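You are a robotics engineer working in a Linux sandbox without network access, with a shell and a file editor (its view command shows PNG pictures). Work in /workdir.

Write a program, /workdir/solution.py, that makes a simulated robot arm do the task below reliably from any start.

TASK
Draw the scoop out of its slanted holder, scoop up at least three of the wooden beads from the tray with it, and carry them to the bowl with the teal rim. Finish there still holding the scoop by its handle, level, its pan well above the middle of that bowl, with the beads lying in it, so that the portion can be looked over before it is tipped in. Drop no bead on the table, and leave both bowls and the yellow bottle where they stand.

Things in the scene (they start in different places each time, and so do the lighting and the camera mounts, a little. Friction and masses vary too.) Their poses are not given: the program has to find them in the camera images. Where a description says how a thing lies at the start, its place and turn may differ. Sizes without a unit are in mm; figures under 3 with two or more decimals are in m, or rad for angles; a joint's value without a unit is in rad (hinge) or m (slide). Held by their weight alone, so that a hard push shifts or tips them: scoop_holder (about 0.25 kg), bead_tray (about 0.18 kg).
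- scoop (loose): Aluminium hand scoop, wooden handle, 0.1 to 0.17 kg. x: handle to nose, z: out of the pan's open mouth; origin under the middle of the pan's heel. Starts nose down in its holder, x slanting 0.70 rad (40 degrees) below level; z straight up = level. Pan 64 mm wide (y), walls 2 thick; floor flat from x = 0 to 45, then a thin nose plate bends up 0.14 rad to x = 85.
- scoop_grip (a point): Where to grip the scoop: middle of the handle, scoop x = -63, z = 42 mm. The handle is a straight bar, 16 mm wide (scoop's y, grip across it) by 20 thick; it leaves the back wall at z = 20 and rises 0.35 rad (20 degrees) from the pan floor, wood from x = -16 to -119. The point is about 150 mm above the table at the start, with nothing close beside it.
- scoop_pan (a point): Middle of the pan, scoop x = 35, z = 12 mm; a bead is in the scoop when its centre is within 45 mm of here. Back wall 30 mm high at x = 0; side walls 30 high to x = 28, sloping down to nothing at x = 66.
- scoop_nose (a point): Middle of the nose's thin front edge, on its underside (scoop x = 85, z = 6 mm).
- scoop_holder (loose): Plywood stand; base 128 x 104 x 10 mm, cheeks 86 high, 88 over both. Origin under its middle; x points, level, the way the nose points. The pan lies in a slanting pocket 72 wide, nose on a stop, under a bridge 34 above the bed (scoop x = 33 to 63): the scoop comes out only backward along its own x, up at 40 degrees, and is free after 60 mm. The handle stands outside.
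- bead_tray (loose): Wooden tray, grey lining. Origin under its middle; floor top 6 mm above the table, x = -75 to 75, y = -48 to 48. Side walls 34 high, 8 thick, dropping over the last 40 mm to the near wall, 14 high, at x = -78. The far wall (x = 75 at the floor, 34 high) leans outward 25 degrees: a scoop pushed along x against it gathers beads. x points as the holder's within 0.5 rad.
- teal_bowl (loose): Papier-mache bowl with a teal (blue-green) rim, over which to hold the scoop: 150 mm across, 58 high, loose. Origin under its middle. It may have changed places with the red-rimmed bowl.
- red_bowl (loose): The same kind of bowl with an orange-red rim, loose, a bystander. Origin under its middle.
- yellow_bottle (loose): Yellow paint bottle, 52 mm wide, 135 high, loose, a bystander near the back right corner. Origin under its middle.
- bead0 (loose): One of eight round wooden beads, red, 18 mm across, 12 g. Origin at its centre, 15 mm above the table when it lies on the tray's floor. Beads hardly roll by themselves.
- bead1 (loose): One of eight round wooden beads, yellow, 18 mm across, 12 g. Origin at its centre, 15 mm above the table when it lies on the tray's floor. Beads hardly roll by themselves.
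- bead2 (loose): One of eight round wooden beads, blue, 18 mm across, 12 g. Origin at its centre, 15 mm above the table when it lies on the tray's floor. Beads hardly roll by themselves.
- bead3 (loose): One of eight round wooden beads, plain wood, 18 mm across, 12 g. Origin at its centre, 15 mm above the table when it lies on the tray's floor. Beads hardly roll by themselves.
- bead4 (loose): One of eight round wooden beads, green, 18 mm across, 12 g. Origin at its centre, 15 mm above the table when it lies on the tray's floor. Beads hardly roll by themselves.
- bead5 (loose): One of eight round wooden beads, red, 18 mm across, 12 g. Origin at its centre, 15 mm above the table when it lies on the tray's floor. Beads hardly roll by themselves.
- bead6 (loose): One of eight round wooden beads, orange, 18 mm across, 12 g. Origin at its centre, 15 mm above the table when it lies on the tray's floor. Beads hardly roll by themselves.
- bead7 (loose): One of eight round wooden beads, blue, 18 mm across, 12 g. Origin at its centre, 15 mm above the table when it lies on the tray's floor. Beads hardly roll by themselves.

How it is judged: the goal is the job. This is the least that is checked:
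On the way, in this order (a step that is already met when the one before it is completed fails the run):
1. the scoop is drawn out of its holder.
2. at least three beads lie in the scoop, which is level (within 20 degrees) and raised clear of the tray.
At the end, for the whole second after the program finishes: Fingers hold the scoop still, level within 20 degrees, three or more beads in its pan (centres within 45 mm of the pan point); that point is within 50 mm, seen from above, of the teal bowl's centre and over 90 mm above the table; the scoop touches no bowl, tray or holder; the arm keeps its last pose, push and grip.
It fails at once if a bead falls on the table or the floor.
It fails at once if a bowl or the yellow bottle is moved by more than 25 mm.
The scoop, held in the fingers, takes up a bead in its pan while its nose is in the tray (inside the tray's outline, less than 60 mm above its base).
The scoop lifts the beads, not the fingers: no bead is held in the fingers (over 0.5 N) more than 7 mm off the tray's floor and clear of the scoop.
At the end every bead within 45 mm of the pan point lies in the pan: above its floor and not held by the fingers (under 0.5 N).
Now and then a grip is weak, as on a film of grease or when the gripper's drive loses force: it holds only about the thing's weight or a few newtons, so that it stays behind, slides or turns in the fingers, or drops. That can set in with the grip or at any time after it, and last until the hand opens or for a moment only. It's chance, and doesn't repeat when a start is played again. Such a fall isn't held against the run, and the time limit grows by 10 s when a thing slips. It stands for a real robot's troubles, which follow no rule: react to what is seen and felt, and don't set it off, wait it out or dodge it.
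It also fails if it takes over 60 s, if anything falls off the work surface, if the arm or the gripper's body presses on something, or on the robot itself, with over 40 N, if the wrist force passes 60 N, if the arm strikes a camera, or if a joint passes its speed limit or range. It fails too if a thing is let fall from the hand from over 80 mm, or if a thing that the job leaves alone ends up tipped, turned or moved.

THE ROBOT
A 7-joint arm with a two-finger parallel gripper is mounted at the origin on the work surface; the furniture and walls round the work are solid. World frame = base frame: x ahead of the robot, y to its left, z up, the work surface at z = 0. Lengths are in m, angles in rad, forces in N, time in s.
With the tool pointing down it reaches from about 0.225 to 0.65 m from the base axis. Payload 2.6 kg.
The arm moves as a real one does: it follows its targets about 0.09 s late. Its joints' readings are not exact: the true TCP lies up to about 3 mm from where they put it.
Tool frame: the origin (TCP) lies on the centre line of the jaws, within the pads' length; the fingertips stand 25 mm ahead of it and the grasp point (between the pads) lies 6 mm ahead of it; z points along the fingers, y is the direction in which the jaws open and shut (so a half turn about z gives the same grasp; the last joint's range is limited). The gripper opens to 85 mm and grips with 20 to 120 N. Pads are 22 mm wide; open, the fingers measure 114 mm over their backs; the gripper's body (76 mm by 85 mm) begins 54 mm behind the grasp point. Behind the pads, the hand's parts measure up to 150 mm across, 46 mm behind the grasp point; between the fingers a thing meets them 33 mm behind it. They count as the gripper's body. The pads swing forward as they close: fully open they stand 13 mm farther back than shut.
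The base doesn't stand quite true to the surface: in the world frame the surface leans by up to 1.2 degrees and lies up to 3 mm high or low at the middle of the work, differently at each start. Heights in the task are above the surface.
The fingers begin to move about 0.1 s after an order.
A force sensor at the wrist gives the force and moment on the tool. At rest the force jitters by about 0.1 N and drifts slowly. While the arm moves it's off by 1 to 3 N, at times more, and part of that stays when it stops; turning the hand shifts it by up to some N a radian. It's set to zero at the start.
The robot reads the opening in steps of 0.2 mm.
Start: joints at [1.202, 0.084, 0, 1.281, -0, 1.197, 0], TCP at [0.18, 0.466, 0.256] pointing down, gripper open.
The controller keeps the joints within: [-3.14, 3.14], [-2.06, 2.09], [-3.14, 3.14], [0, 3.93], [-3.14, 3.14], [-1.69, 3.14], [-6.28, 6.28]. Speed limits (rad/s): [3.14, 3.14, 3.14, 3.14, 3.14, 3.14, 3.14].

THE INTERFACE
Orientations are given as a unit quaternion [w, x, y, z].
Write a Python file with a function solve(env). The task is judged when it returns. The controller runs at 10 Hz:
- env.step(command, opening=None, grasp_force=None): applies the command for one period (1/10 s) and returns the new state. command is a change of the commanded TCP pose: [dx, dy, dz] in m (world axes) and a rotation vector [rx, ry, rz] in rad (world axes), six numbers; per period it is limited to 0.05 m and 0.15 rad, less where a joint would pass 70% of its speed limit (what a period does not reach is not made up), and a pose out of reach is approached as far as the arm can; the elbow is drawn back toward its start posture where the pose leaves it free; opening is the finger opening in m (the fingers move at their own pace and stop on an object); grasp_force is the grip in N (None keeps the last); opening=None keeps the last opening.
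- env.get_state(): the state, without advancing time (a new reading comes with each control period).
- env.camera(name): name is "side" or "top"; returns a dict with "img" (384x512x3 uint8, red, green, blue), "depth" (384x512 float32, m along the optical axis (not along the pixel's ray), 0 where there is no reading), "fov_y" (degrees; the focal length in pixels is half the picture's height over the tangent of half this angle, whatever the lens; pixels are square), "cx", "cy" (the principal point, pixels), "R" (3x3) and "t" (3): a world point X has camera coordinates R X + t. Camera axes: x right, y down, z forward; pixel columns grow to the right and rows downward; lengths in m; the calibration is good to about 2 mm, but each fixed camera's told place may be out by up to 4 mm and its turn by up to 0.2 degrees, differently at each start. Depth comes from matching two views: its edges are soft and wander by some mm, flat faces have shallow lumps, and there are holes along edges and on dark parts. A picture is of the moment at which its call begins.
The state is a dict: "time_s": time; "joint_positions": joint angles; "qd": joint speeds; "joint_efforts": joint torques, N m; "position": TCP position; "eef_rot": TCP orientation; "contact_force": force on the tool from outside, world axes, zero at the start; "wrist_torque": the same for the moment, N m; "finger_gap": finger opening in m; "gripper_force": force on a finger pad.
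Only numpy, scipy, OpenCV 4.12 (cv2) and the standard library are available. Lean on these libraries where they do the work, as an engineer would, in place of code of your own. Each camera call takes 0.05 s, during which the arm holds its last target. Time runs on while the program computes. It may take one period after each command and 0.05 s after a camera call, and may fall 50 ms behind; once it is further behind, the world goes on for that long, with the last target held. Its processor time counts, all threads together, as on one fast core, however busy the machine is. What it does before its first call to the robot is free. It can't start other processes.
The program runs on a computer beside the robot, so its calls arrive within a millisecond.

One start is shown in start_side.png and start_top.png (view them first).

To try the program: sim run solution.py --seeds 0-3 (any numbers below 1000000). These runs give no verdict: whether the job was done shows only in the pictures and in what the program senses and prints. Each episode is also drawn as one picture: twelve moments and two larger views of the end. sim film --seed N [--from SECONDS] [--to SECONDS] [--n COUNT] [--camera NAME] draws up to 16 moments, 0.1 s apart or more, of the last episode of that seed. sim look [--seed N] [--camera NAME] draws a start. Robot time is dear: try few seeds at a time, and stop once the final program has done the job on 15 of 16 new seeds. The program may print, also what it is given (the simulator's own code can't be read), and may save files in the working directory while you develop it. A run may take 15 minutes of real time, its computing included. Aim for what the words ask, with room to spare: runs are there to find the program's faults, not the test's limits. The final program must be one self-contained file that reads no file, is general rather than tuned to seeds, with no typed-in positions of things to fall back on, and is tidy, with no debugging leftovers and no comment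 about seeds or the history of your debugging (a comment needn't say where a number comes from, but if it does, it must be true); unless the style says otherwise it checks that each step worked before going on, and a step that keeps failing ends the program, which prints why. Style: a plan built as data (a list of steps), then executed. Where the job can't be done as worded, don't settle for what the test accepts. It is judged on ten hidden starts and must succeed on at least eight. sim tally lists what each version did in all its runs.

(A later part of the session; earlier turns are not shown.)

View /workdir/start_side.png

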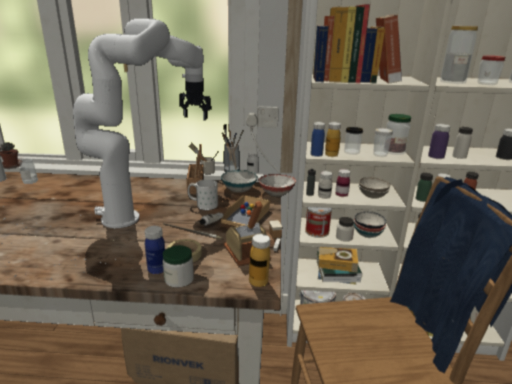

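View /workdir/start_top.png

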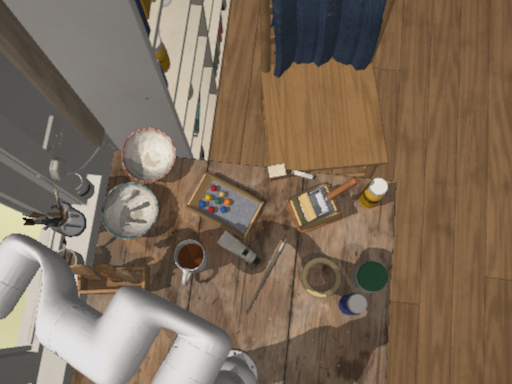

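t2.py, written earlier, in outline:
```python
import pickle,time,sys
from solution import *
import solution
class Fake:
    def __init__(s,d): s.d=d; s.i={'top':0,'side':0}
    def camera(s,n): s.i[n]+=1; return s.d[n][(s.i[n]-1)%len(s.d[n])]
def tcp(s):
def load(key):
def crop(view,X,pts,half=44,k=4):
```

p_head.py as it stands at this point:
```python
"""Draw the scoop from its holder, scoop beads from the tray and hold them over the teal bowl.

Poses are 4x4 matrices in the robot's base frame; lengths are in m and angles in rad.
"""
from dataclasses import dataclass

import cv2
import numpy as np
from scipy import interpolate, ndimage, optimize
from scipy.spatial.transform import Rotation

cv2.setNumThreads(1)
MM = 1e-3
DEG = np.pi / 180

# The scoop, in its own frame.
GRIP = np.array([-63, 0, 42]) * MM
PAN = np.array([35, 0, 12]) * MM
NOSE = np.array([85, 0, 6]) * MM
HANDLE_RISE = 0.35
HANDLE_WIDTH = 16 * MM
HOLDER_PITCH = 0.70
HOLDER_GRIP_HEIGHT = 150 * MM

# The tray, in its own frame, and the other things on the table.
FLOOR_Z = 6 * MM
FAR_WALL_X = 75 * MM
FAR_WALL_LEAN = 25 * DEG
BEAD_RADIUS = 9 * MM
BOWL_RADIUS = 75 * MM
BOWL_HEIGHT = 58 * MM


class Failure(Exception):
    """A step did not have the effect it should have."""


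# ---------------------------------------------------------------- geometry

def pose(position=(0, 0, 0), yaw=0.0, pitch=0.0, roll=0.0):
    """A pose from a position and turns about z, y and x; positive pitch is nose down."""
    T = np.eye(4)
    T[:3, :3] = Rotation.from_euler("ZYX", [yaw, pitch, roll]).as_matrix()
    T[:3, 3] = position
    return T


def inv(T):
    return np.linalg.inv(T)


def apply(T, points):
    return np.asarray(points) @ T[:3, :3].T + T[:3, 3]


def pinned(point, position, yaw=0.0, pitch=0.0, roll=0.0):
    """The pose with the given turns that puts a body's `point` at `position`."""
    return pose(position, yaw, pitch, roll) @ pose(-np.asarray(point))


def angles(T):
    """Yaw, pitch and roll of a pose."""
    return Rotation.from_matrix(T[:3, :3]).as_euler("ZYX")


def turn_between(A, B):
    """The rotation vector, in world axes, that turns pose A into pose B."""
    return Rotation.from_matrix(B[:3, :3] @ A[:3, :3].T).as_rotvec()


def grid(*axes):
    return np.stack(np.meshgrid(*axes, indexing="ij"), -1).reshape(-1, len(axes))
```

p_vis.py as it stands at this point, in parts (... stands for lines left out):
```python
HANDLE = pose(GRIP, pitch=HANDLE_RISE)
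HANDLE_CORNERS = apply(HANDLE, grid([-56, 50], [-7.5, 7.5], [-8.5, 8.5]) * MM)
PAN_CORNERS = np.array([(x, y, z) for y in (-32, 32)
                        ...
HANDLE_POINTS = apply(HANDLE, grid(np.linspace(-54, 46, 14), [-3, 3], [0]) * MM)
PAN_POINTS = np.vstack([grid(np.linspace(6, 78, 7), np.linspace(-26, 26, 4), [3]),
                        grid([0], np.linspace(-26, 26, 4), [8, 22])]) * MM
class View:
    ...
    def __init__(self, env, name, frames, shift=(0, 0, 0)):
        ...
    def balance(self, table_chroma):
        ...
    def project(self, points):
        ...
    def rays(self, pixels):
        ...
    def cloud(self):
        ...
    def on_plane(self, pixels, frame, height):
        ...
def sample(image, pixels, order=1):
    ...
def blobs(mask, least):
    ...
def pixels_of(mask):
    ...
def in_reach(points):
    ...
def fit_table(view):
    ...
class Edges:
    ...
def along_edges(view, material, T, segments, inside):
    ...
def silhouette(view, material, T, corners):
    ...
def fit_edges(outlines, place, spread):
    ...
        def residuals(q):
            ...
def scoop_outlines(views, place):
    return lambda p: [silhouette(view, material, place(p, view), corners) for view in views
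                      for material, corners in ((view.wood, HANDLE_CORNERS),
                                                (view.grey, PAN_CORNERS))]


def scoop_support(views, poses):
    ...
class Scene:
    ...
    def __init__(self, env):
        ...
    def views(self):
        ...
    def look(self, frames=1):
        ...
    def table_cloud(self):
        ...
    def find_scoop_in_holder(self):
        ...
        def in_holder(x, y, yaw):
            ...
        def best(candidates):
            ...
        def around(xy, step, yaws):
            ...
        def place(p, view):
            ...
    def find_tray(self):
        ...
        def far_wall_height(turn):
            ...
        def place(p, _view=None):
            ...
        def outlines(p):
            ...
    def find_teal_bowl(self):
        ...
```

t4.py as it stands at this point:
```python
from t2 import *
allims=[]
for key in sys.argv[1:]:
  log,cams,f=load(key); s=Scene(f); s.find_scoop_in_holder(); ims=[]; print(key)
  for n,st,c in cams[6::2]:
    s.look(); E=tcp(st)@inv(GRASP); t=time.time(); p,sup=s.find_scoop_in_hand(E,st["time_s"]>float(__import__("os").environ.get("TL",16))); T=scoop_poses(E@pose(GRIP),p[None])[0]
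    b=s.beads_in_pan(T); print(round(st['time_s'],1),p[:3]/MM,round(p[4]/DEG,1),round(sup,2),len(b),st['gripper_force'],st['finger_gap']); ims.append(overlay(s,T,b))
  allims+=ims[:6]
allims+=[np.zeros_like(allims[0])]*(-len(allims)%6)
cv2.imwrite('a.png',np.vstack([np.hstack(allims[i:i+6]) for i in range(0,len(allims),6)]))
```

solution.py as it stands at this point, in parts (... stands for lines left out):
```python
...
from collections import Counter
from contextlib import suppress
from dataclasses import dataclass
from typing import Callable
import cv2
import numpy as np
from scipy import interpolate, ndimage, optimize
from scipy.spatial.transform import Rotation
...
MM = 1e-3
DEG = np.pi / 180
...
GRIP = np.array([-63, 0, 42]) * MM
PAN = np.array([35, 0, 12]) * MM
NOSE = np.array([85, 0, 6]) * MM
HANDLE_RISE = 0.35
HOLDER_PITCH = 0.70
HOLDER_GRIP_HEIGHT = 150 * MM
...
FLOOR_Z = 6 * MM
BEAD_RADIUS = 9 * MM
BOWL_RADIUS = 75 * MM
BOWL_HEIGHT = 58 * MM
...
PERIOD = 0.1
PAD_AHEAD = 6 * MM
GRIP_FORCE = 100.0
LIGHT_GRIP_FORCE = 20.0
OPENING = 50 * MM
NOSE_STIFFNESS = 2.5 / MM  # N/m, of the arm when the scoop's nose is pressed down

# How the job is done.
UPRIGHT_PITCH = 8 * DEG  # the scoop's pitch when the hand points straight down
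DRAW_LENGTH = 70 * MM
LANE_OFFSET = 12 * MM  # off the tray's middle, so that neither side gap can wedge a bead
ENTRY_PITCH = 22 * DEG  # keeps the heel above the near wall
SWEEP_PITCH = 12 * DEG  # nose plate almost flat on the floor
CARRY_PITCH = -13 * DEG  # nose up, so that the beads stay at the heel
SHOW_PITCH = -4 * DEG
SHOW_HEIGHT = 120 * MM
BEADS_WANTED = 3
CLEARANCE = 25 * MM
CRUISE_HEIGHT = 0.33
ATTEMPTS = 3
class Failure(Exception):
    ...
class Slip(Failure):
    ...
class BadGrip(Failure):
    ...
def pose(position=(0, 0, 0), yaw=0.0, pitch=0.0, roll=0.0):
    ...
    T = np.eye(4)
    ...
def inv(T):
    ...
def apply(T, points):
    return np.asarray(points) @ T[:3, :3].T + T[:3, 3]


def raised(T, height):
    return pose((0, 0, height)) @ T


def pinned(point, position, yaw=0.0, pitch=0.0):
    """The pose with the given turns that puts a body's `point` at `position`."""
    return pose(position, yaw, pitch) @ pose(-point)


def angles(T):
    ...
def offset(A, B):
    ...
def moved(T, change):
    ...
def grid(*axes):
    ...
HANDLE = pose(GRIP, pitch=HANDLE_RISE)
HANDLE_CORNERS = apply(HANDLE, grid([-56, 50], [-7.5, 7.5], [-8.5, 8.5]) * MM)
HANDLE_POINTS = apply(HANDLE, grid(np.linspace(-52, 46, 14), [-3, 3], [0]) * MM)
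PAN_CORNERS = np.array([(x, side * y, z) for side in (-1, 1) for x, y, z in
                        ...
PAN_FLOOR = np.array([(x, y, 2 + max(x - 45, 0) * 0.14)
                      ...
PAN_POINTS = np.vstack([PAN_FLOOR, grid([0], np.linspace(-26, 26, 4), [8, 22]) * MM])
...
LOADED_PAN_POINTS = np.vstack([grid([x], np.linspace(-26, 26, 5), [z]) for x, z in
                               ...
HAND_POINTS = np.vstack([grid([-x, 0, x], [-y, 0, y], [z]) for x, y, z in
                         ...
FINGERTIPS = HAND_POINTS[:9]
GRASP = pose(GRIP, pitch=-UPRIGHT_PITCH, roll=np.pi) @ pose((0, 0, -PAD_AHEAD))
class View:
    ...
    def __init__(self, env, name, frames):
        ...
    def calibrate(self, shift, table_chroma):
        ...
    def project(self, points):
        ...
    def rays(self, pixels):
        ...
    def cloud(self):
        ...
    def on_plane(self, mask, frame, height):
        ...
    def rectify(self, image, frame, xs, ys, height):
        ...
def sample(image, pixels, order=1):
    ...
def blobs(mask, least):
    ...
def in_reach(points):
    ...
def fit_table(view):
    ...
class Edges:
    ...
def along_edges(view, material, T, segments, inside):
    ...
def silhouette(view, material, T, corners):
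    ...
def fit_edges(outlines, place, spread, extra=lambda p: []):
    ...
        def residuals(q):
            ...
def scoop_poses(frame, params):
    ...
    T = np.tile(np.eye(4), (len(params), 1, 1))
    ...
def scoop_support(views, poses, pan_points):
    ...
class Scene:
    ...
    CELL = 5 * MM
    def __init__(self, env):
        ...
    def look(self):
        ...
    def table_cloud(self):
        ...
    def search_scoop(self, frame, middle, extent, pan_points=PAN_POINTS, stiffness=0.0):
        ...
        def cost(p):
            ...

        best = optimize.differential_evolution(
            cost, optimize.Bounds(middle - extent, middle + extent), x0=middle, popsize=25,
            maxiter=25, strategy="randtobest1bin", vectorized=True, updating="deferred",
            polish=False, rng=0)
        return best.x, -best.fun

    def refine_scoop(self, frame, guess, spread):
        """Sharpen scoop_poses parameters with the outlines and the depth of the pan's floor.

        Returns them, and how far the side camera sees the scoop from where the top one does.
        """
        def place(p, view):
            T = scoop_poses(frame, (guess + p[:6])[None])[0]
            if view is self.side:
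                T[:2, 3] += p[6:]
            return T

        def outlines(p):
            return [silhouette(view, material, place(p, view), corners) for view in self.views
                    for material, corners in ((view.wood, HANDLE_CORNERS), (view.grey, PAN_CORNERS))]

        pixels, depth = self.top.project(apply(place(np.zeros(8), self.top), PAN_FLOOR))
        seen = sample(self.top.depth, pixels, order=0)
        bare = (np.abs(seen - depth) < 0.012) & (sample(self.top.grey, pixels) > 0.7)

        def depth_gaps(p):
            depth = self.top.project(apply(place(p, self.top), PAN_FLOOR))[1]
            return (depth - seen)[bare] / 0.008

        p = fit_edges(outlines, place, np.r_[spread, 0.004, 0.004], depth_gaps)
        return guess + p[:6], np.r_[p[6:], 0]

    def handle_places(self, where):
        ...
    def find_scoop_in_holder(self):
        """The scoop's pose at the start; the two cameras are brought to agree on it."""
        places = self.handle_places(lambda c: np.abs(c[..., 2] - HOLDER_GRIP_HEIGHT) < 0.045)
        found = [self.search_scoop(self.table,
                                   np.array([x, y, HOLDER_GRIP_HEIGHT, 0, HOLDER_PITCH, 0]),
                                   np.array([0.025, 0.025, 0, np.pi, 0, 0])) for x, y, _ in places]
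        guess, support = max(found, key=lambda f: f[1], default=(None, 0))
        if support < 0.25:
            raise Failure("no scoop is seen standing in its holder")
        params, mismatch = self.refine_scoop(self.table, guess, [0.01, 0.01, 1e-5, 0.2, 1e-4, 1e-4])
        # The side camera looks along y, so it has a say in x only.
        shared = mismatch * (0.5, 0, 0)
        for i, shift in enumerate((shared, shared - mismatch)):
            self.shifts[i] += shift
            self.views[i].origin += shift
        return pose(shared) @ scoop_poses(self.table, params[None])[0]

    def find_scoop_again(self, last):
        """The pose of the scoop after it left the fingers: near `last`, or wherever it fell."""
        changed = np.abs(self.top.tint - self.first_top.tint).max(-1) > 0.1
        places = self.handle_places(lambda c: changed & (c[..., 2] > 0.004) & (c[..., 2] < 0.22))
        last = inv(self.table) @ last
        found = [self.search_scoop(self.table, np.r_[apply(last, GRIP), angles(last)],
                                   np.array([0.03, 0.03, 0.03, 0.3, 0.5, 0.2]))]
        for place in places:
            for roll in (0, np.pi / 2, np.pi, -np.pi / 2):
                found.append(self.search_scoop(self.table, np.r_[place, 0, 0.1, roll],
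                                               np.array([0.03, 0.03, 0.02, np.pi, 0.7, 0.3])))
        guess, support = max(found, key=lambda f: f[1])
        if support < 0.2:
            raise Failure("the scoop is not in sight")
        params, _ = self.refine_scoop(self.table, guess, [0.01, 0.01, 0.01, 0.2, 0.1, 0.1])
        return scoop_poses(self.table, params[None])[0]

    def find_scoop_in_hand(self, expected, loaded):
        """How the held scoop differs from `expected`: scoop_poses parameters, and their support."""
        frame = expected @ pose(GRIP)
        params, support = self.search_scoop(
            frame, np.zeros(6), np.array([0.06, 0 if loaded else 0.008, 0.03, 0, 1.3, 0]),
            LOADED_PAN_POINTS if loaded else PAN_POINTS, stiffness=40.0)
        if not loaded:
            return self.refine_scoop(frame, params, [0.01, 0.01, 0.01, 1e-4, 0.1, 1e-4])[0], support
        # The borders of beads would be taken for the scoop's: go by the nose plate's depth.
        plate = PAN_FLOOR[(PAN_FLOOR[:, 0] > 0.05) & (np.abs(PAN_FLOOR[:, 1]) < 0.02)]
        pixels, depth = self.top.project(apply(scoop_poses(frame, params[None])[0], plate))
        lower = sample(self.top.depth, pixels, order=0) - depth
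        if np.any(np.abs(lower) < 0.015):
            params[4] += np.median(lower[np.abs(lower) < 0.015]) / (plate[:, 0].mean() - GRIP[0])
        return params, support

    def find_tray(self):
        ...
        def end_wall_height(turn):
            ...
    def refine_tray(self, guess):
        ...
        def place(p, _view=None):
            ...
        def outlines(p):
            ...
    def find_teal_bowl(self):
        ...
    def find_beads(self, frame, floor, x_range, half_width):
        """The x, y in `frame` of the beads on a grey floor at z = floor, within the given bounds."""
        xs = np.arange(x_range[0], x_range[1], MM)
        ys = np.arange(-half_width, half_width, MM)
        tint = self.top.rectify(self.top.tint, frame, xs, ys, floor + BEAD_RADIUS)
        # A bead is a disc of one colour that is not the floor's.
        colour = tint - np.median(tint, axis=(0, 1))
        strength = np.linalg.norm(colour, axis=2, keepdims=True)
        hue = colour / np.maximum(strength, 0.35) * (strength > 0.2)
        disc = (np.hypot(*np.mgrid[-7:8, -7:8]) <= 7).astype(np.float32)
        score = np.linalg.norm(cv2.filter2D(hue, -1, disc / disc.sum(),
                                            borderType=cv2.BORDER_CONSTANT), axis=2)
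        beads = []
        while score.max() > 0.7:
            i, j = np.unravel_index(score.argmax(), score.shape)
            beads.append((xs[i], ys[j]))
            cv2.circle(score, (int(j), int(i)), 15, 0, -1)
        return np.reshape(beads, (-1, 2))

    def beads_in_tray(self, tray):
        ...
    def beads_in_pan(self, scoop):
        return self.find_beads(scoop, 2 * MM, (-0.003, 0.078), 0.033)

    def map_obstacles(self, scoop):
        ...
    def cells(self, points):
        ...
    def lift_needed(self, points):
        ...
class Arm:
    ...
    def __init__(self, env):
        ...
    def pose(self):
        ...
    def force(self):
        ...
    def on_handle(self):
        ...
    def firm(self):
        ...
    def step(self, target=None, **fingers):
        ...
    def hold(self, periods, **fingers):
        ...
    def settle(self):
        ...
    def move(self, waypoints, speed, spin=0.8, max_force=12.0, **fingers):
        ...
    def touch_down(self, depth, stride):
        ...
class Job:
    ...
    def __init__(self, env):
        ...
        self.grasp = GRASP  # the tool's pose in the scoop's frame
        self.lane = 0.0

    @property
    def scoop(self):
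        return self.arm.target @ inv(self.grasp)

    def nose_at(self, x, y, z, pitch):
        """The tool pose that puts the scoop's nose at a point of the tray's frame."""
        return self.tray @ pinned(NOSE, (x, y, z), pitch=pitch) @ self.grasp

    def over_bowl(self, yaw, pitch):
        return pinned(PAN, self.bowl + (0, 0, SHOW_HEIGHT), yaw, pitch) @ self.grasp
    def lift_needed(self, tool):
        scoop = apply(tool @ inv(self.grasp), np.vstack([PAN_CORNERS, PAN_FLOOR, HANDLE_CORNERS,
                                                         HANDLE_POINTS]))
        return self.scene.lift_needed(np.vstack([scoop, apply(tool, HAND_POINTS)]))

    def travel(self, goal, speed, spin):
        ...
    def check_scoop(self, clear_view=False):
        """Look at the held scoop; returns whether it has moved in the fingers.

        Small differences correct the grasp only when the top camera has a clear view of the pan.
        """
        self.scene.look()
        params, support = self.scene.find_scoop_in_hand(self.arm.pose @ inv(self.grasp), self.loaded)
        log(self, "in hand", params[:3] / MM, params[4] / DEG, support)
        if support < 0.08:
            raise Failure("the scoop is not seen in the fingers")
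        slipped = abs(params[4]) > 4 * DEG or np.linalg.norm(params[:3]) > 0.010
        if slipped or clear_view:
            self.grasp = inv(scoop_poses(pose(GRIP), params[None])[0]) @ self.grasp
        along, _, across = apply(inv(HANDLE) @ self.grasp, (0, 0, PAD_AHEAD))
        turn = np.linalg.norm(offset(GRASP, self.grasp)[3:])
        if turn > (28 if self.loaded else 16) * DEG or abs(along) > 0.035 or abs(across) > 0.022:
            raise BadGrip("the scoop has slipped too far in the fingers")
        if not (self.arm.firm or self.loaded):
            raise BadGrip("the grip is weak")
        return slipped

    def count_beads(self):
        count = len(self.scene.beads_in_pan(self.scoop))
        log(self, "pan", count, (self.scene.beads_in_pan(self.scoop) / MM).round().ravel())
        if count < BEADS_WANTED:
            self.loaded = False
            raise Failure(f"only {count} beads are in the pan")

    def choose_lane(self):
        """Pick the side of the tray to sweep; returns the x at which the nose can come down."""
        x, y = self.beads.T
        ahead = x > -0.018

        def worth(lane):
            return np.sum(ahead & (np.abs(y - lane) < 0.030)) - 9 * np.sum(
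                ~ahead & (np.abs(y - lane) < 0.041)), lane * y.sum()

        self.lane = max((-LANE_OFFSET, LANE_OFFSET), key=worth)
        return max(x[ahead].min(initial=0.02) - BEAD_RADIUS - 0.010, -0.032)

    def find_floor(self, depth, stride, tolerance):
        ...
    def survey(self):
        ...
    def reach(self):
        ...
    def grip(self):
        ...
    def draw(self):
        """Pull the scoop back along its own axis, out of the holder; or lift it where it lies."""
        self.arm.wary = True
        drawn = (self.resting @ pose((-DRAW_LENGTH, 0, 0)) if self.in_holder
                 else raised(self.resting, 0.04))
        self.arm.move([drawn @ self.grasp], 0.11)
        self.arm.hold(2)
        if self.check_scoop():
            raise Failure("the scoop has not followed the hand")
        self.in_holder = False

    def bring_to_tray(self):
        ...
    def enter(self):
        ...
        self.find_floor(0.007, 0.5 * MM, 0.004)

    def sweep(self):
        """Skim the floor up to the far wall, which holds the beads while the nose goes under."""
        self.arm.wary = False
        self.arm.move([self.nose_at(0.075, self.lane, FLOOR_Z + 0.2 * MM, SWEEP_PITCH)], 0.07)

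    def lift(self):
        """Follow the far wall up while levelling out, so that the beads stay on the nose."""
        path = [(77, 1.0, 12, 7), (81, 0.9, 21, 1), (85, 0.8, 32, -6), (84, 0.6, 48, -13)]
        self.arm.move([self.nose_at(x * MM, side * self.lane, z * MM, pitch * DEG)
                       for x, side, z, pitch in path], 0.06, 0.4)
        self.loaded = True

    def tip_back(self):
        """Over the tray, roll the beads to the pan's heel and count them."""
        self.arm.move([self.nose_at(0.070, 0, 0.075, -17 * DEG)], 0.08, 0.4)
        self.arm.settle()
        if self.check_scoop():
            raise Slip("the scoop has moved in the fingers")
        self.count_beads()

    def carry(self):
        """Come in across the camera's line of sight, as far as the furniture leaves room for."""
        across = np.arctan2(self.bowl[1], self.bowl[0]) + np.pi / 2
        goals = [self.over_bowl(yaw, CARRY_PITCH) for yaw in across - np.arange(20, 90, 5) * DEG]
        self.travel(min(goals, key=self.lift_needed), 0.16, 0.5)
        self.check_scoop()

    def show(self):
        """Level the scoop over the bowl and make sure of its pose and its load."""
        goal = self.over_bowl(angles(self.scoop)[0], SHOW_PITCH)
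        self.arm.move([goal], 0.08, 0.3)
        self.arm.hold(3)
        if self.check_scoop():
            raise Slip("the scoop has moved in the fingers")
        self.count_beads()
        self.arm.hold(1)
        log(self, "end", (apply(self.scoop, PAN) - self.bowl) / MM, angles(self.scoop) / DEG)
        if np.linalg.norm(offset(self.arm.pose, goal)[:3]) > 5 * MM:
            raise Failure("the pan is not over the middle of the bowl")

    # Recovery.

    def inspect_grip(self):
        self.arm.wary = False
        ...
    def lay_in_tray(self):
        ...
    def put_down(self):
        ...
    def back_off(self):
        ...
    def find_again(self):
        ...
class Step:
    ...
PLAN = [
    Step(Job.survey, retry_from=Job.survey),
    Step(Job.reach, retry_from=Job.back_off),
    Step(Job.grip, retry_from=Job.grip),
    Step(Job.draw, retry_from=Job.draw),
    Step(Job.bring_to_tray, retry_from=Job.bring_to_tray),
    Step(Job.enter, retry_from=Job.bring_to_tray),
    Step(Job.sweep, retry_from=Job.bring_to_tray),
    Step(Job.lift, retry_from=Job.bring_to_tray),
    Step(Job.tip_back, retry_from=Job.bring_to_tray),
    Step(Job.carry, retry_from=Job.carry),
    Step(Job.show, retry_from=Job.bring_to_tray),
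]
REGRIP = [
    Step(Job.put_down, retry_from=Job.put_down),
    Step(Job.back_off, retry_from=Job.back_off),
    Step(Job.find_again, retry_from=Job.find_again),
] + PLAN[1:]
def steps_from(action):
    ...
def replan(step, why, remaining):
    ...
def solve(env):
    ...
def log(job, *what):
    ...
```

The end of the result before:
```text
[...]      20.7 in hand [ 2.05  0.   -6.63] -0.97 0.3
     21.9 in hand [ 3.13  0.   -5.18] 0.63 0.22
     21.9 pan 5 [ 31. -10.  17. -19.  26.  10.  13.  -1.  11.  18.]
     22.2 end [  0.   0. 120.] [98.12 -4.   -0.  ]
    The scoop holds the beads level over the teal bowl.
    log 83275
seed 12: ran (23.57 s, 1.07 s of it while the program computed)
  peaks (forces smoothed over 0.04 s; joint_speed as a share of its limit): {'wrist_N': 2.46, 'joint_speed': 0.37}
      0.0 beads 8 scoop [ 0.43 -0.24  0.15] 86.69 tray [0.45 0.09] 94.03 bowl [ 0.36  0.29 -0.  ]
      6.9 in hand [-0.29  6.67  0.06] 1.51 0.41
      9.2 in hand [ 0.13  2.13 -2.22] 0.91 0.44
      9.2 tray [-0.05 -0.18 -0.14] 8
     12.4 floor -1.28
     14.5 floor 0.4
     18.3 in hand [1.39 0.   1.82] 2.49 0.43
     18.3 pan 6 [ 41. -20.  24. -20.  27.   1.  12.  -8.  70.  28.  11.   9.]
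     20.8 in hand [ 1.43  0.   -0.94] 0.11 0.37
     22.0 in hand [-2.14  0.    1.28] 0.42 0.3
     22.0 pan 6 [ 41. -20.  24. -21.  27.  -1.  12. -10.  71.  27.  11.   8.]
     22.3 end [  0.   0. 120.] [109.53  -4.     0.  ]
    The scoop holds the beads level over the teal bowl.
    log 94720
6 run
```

```bash
cd /workdir; cat > t6.py <<'E'
from t2 import *
allims=[]
for key in sys.argv[1:]:
  log,cams,f=load(key); s=Scene(f); s.find_scoop_in_holder(); ims=[]
  for n,st,c in cams[6::2]:
    s.look(); E=tcp(st)@inv(GRASP)
    if st['time_s']<8.5: continue
    im=crop(s.top,apply(E,[.02,0,.01]),[],40,5); cv2.putText(im,f"{key} {st['time_s']:.1f}",(3,15),0,0.6,(0,255,0),2); ims.append(im)
  allims+=ims[:2]+ims[-2:]
allims+=[np.zeros_like(allims[0])]*(-len(allims)%4)
cv2.imwrite('a.png',np.vstack([np.hstack(allims[i:i+4]) for i in range(0,len(allims),4)]))
E
python3 t6.py 10271 14355 83275 94720; cp a.png b.png; OMP_NUM_THREADS=1 python3 t4.py 10271; sim tally | tail -3
```

View /workdir/b.png

View /workdir/a.png

```text
10271
7.0 [-0.372  0.739 -0.912] 0.9 0.29 0 97.49781131744385 0.014673
9.3 [ -4.079  -0.674 -10.265] -4.8 0.35 0 97.51328587532043 0.014673
18.1 [2.935 0.    4.078] 4.1 0.31 5 102.5798499584198 0.014673
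18.4 [4.191 0.    4.001] 4.0 0.3 5 102.57905960083008 0.014673
19.4 [ 0.206  0.    -0.444] 0.6 0.43 5 102.57881283760071 0.014673
22.3 [1.667 0.    6.789] 5.3 0.3 5 102.56542682647705 0.014673
23.5 [-1.659  0.    -2.09 ] 0.6 0.28 5 102.53766417503357 0.014673
version 4, dev.py: 4 runs, on seeds 2,5-7; peak wrist force 4 N, highest fall 5 mm, largest shift of a thing to be left alone 0 mm
version 5, dev.py: 6 runs, on seeds 0,8-12; peak wrist force 3 N, highest fall 33 mm, largest shift of a thing to be left alone 0 mm
The program as it stands hasn't run.
```

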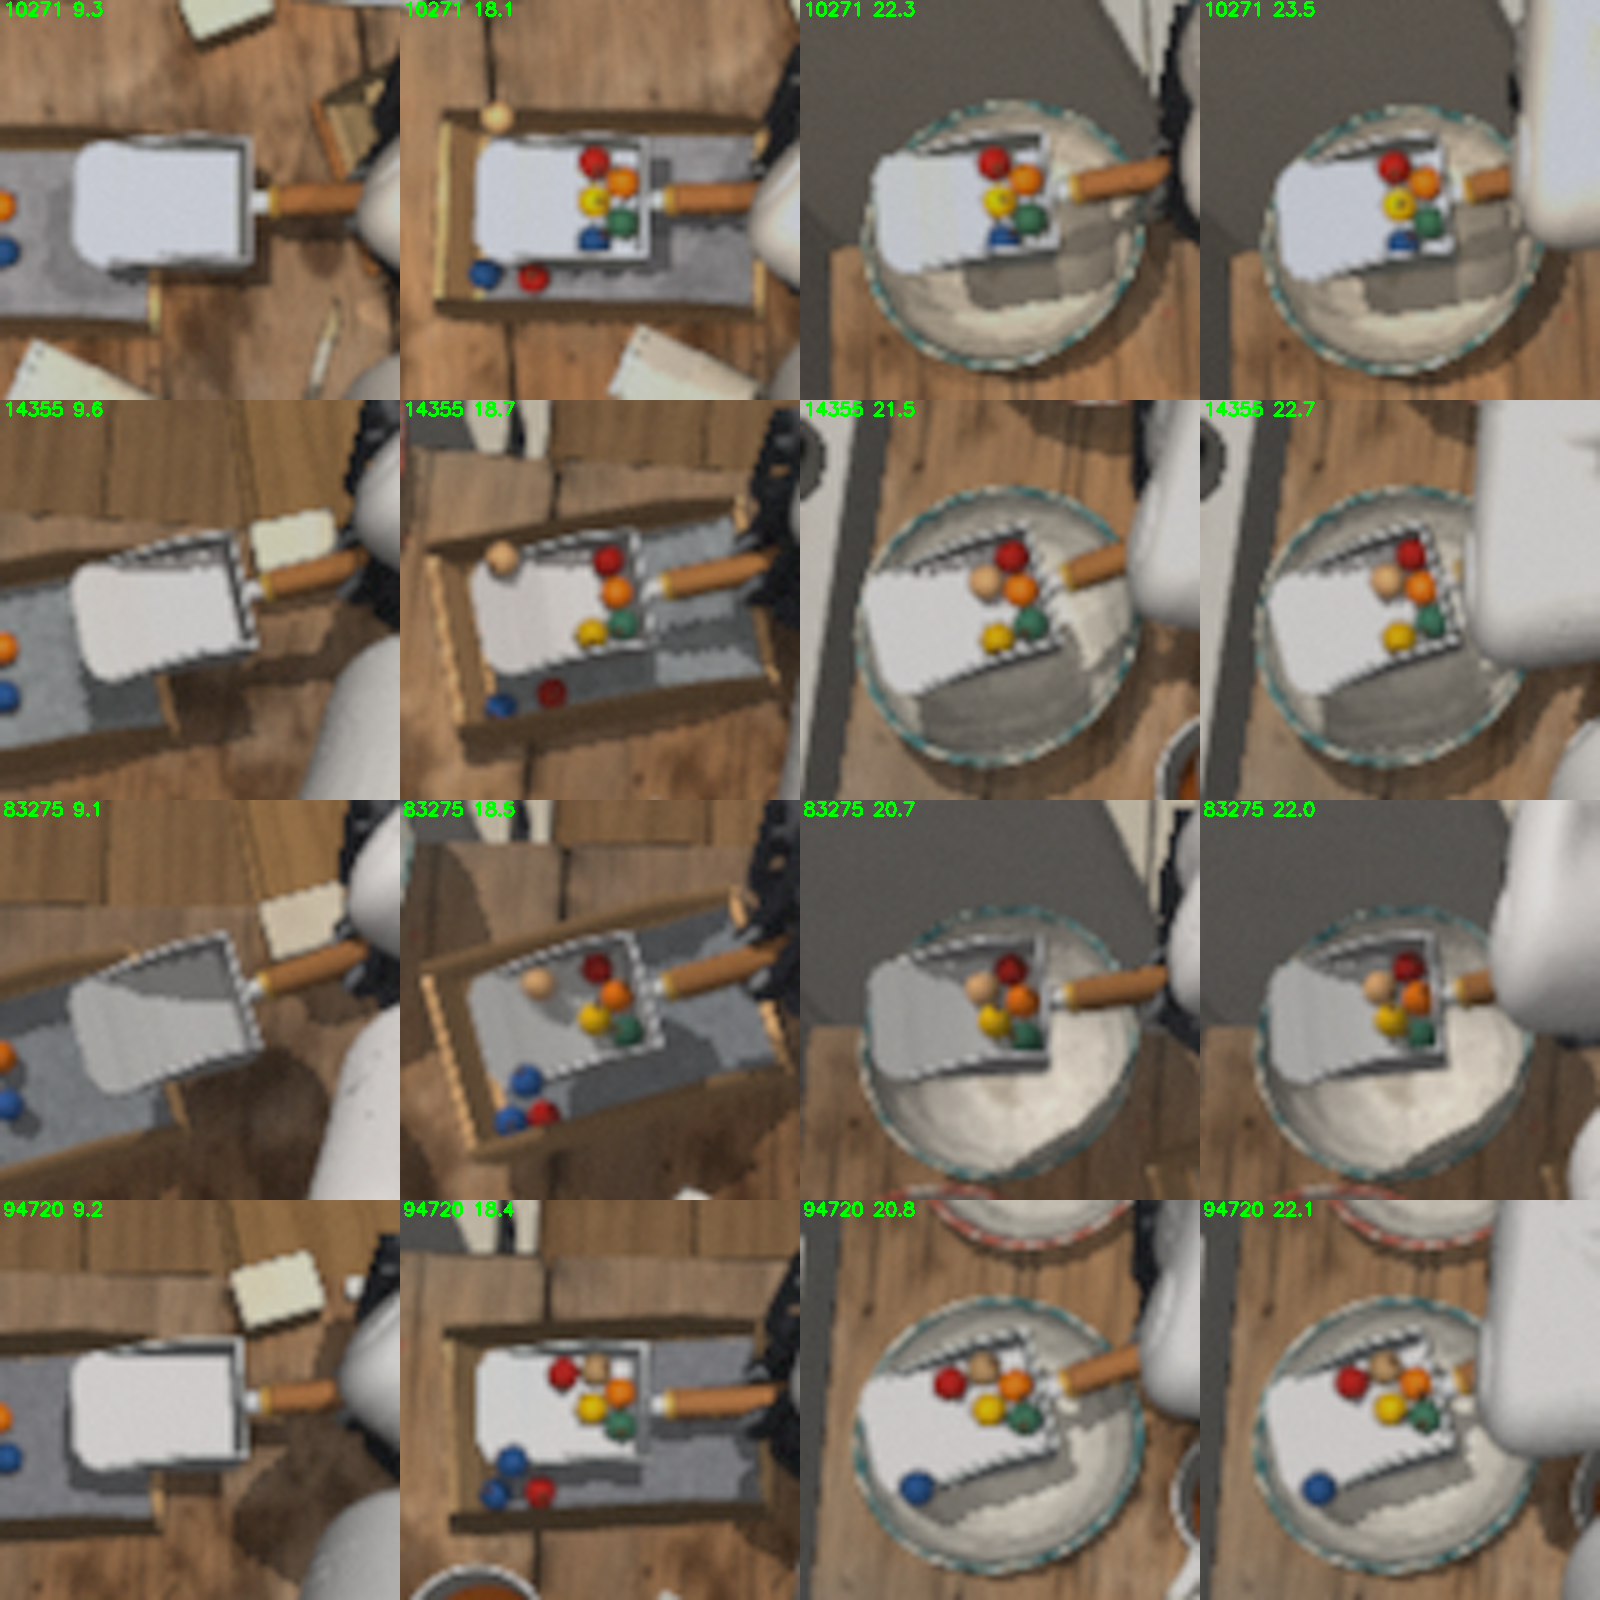

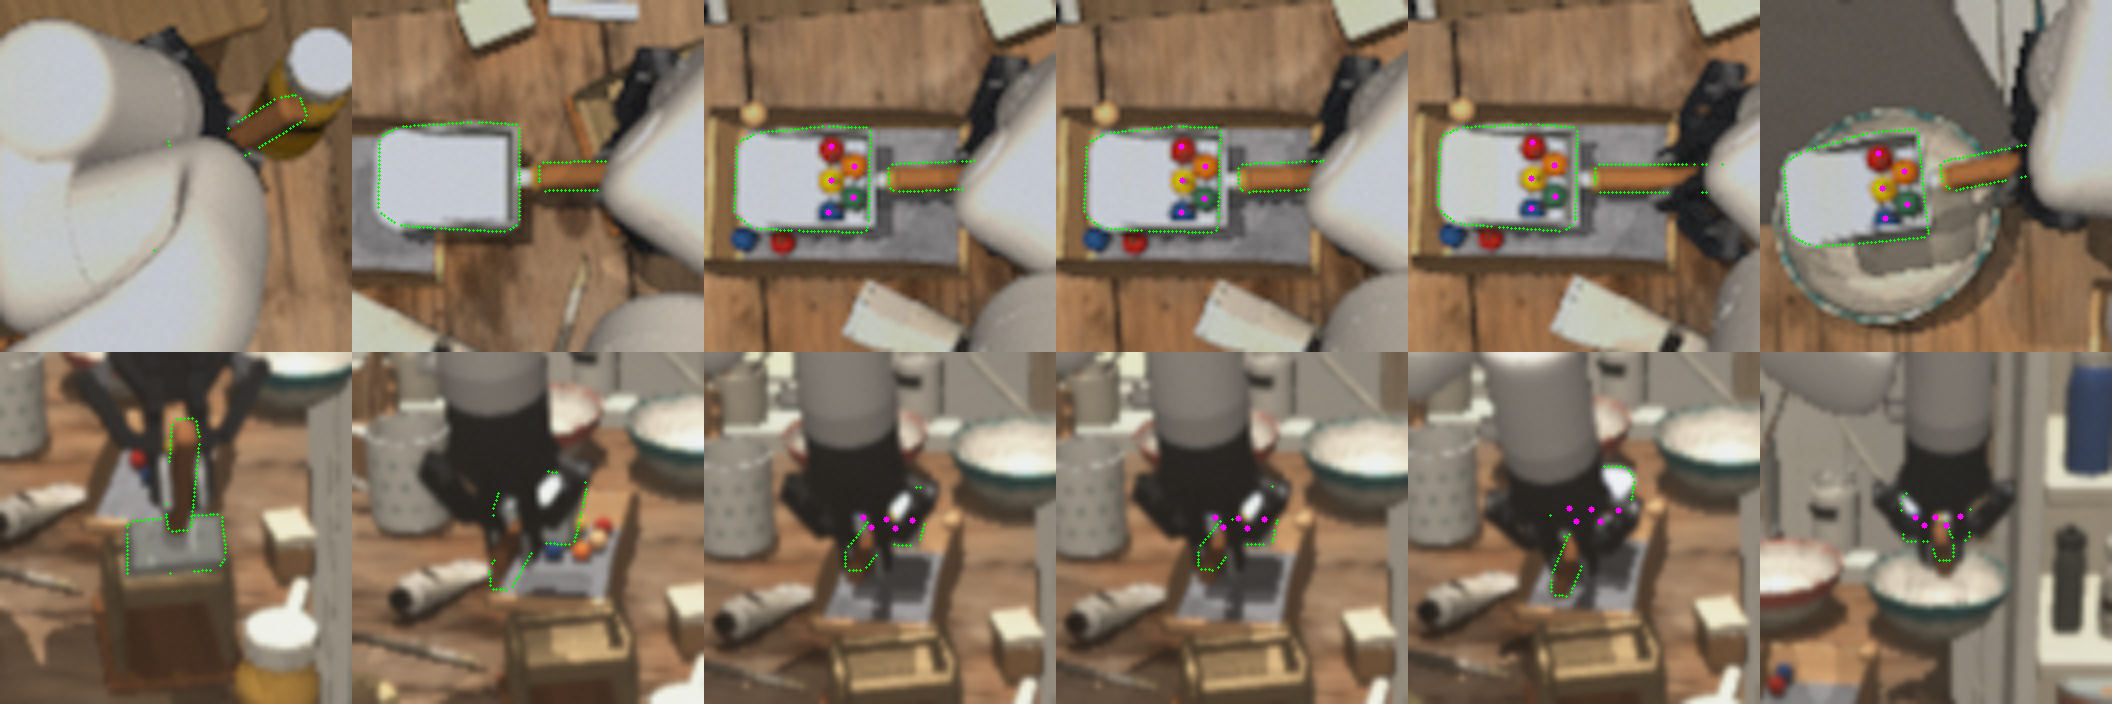

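```bash
cd /workdir; python3 - <<'E'
s=open('solution.py').read()
def rep(a,b):
    global s
    assert s.count(a)==1,(s.count(a),a); s=s.replace(a,b)
rep("LANE_OFFSET = 12 * MM","LANE_OFFSET = 13.5 * MM")
rep('''def pinned(point, position, yaw=0.0, pitch=0.0):''','''def pinned(point, position, yaw=0.0, pitch=0.0, roll=0.0):''')
rep("pose(position, yaw, pitch) @ pose(-point)","pose(position, yaw, pitch, roll) @ pose(-point)")
rep("def refine_scoop(self, frame, guess, spread):","def refine_scoop(self, views, frame, guess, spread):")
rep("corners) for view in self.views\n","corners) for view in views\n")
rep("self.refine_scoop(self.table, guess, [0.01, 0.01, 1e-5, 0.2, 1e-4, 1e-4])","self.refine_scoop(self.views, self.table, guess,\n                                             [0.01, 0.01, 1e-5, 0.2, 1e-4, 1e-4])")
rep("self.refine_scoop(self.table, guess, [0.01, 0.01, 0.01, 0.2, 0.1, 0.1])","self.refine_scoop(self.views, self.table, guess,\n                                      [0.01, 0.01, 0.01, 0.2, 0.1, 0.1])")
rep("def find_scoop_in_hand(self, expected, loaded):","def find_scoop_in_hand(self, expected, loaded, from_above):")
rep('''stiffness=40.0)
        if not loaded:
            return self.refine_scoop(frame, params, [0.01, 0.01, 0.01, 1e-4, 0.1, 1e-4])[0], support
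''','''stiffness=150.0)
        if not loaded:
            views, spread_z = ([self.top], 1e-5) if from_above else (self.views, 0.005)
            spread = [0.01, 0.01, spread_z, 1e-4, 0.1, 1e-4]
            return self.refine_scoop(views, frame, params, spread)[0], support
''')
rep("inv(self.grasp), self.loaded)","inv(self.grasp),\n                                                        self.loaded, clear_view)")
rep('''        slipped = abs(params[4]) > 4 * DEG or np.linalg.norm(params[:3]) > 0.010
        if slipped or clear_view:
            self.grasp = inv(scoop_poses(pose(GRIP), params[None])[0]) @ self.grasp
''','''        change = scoop_poses(pose(GRIP), params[None])[0]
        slipped = np.linalg.norm((apply(change, NOSE) - NOSE)[::2]) > 0.012
        if slipped or clear_view:
            self.grasp = inv(change) @ self.grasp
''')
a=s.index("        # A bead is a disc"); b=s.index("        disc = ")
s=s[:a]+'''        height = apply(inv(frame), self.top.cloud())[..., 2].astype(np.float32)
        on_floor = ~(self.top.rectify(height, frame, xs, ys, floor + BEAD_RADIUS) < floor - 0.02)
        if not on_floor.any():
            return np.empty((0, 2))
        # A bead is a disc of one colour that is not the floor's.
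        colour = tint - np.median(tint[on_floor], 0)
        strength = np.linalg.norm(colour, axis=2, keepdims=True)
        hue = colour / np.maximum(strength, 0.35) * (strength > 0.2) * on_floor[..., None]
'''+s[b:]
rep("(-0.003, 0.078), 0.033)","(-0.003, 0.088), 0.039)")
rep('''    def nose_at(self, x, y, z, pitch):''','''    def nose_at(self, x, y, z, pitch, roll=0.0):''')
rep("pinned(NOSE, (x, y, z), pitch=pitch)","pinned(NOSE, (x, y, z), 0, pitch, roll)")
a=s.index("    def count_beads"); b=s.index("    def choose_lane")
s=s[:a]+'''    def check_load(self):
        """Make sure of the scoop's pose and of enough beads; returns those that lie on the nose."""
        if self.check_scoop():
            raise Slip("the scoop has moved in the fingers")
        beads = self.scene.beads_in_pan(self.scoop)
        log(self, "pan", len(beads), (beads / MM).round().ravel())
        between_walls = beads[:, 0] < 0.058
        if between_walls.sum() < BEADS_WANTED and between_walls.all():
            self.loaded = False
            raise Failure(f"only {len(beads)} beads are in the pan")
        return beads[~between_walls]

'''+s[b:]
a=s.index("    def lift(self)"); b=s.index("    def carry")
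s=s[:a]+'''    def lift(self):
        """Follow the far wall up while tipping back, so that the beads roll to the pan's heel.

        The scoop closes up to the side wall: a bead between the two would be carried over the top.
        """
        wall = np.sign(self.lane) * 16 * MM
        path = [(77, 12, 7), (81, 21, 1), (85, 32, -6), (84, 48, -13)]
        self.arm.move([self.nose_at(x * MM, wall, z * MM, pitch * DEG) for x, z, pitch in path],
                      0.06, 0.4)
        self.loaded = True

    def tip_back(self):
        """Stay over the tray until no bead is perched on the nose, where it could fall off.

        A bead caught on the tip of a side wall is rolled inward, or failing that shed into the tray.
        """
        def tipped(roll):
            return self.nose_at(0.066, 0.7 * self.lane, 0.068, -17 * DEG, roll)

        path = [tipped(0)]
        for roll in (15 * DEG, 22 * DEG, -18 * DEG, None):
            self.arm.move(path, 0.08, 0.6)
            self.arm.settle()
            perched = self.check_load()
            if not len(perched):
                return
            if roll is not None:
                self.arm.move([tipped(roll * np.sign(perched[0, 1]))], 0.08, 0.6)
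                self.arm.hold(3)
                path = [tipped(0)]
        self.loaded = False
        raise Failure("a bead stays perched on the nose")

'''+s[b:]
rep('''        if self.check_scoop():
            raise Slip("the scoop has moved in the fingers")
        self.count_beads()
''','''        self.check_load()
''')
open('solution.py','w').write(s)
E
sed -i 's/get("TL",16)))/get("TL",16)),9<st["time_s"]<12)/; s/len(b),st/(b*1e3).round().ravel(),st/' t4.py
OMP_NUM_THREADS=1 python3 t4.py 10271 14355 83275 94720 12133 33973 72448| cut -c1-150
```

```text
10271
7.0 [-0.334  0.695 -1.039] 0.9 0.29 [] 97.49781131744385 0.014673
9.3 [-2.963 -0.25  -3.076] -1.1 0.35 [] 97.51328587532043 0.014673
18.1 [2.664 0.    3.971] 4.0 0.31 [ 23. -23.   9. -10.  24.   0.   8.  11.  24.  21.] 102.5798499584198 0.014673
18.4 [2.324 0.    5.313] 4.5 0.3 [ 25. -23.   9. -10.  24.   0.   9.  11.  25.  21.] 102.57905960083008 0.014673
19.4 [ 0.269  0.    -0.484] 0.6 0.43 [ 23. -24.   9. -10.  24.   0.   8.  11.  24.  20.] 102.57881283760071 0.014673
22.3 [1.587 0.    6.272] 5.1 0.3 [ 25. -24.  10. -10.  25.   0.  10.  12.  25.  20.] 102.56542682647705 0.014673
23.5 [-1.78   0.    -2.634] 0.4 0.28 [ 26. -24.  26.  -1.  12. -11.  11.  11.  26.  20.] 102.53766417503357 0.014673
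14355
7.2 [ 1.49  -0.158 -3.618] -0.1 0.29 [] 97.58277297019958 0.014454000000000002
9.6 [-0.029 -0.041 -1.119] -0.4 0.4 [] 97.5967526435852 0.014454000000000002
18.7 [ 2.348  0.    -1.102] 1.0 0.28 [ 11. -22.  66. -32.   8.  -4.  25.  17.   7.  14.] 102.30084300041199 0.014454000000000002
21.5 [ 1.036  0.    -0.375] 1.8 0.3 [ 10. -24.  25. -13.  10.  -4.  27.  17.   9.  13.] 102.35307455062866 0.014454000000000002
22.7 [-1.805  0.    -0.178] 2.5 0.27 [ 14. -24.  29. -13.  30.  17.  14.  -5.  13.  13.] 102.29895830154419 0.014454000000000002
83275
6.8 [ 0.145  2.997 -1.548] 0.0 0.28 [] 97.39207148551941 0.014673
9.1 [0.54  2.459 0.108] 0.9 0.37 [] 97.3504364490509 0.014673
18.5 [-2.427  0.    -4.509] -2.1 0.37 [ 52. -17.  20. -18.  28.   9.  13.  -2.  70.  32.  11.  19.] 97.28548765182495 0.014673
20.7 [ 2.016  0.    -1.02 ] 0.7 0.3 [ 29.  -9.  23.  11.   9.   0.  15. -18.   8.  19.] 101.1313533782959 0.014673
22.0 [ 1.865  0.    -2.276] 1.0 0.22 [ 29.  -9.  13. -19.  24.  11.  11.   0.  10.  19.] 101.1668336391449 0.014673
94720
7.0 [-0.271  6.622 -0.198] 1.5 0.41 [] 96.81717038154602 0.014454000000000002
9.2 [0.66  2.678 0.436] 1.3 0.44 [] 96.84508323669434 0.014454000000000002
18.4 [ 0.481  0.    -0.324] 3.1 0.36 [ 41. -19.  24. -19.  70.  31.  27.   2.  12.  -7.  11.  11.] 96.97890043258667 0.014454000000000002
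20.8 [1.165 0.    0.215] 1.7 0.38 [ 23. -20.  41. -17.  26.   2.  12.  -6.  70.  30.  10.  10.] 96.93105340003967 0.014454000000000002
22.1 [-0.145  0.    -1.223] 1.3 0.3 [ 42. -18.  24. -20.  71.  31.  27.   1.  12.  -8.  12.  10.] 97.01051831245422 0.014454000000000002
12133
7.4 [ 1.255  5.518 -1.906] 0.7 0.34 [] 96.7287540435791 0.014454000000000002
9.7 [-0.819  3.877 -1.984] 9.0 0.41 [] 98.38143110275269 0.014454000000000002
9.9 [-1.833  3.865 -2.604] 7.9 0.4 [] 98.3813738822937 0.014454000000000002
10.5 [-1.062  3.648 -2.751] 8.8 0.41 [] 98.38138818740845 0.014454000000000002
11.1 [-2.271  3.316 -5.718] 7.4 0.36 [] 98.3815598487854 0.014454000000000002
11.7 [-1.239  3.541 -3.464] 8.6 0.39 [] 98.38124513626099 0.014454000000000002
33973
7.5 [ 0.465  1.782 -1.784] 0.7 0.4 [] 97.57752299308777 0.014454000000000002
10.6 [-2.126 -0.031 -0.019] 0.2 0.4 [] 97.4644124507904 0.014454000000000002
19.5 [-1.428  0.     1.68 ] 2.5 0.36 [ 20. -21.  30.  -5.  12.  -5.  26.  19.  11.  14.] 101.71145439147949 0.014454000000000002
22.2 [-3.   0.   0.4] 2.1 0.36 [ 30.  -5.  11.  -5.  19. -20.  27.  18.  10.  14.] 101.66111469268799 0.014454000000000002
23.4 [-2.158  0.    -1.692] 1.7 0.27 [ 18. -21.  29.  -4.  11.  -5.  27.  18.  10.  13.] 101.67431831359863 0.014454000000000002
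72448
7.2 [ 0.283  3.76  -1.048] 1.1 0.26 [] 97.36406922340393 0.014454000000000002
9.8 [-1.381  1.38  -3.543] -0.6 0.29 [] 97.30559349060059 0.014454000000000002
18.9 [-1.037  0.    -2.43 ] 0.4 0.28 [ 46. -16.  28.   4.  10. -13.  27. -18.  16.  21.  10.   6.] 97.26484894752502 0.014454000000000002
21.3 [-2.282  0.    -3.668] 1.5 0.29 [ 47. -17.  29. -20.  29.   3.  11. -14.  17.  20.  11.   5.] 97.33964681625366 0.014454000000000002
22.6 [ 1.674  0.    -2.255] 0.4 0.29 [ 42. -16.  25. -17.  25.   4.   8. -14.  13.  21.   7.   6.] 97.30936288833618 0.014454000000000002
```

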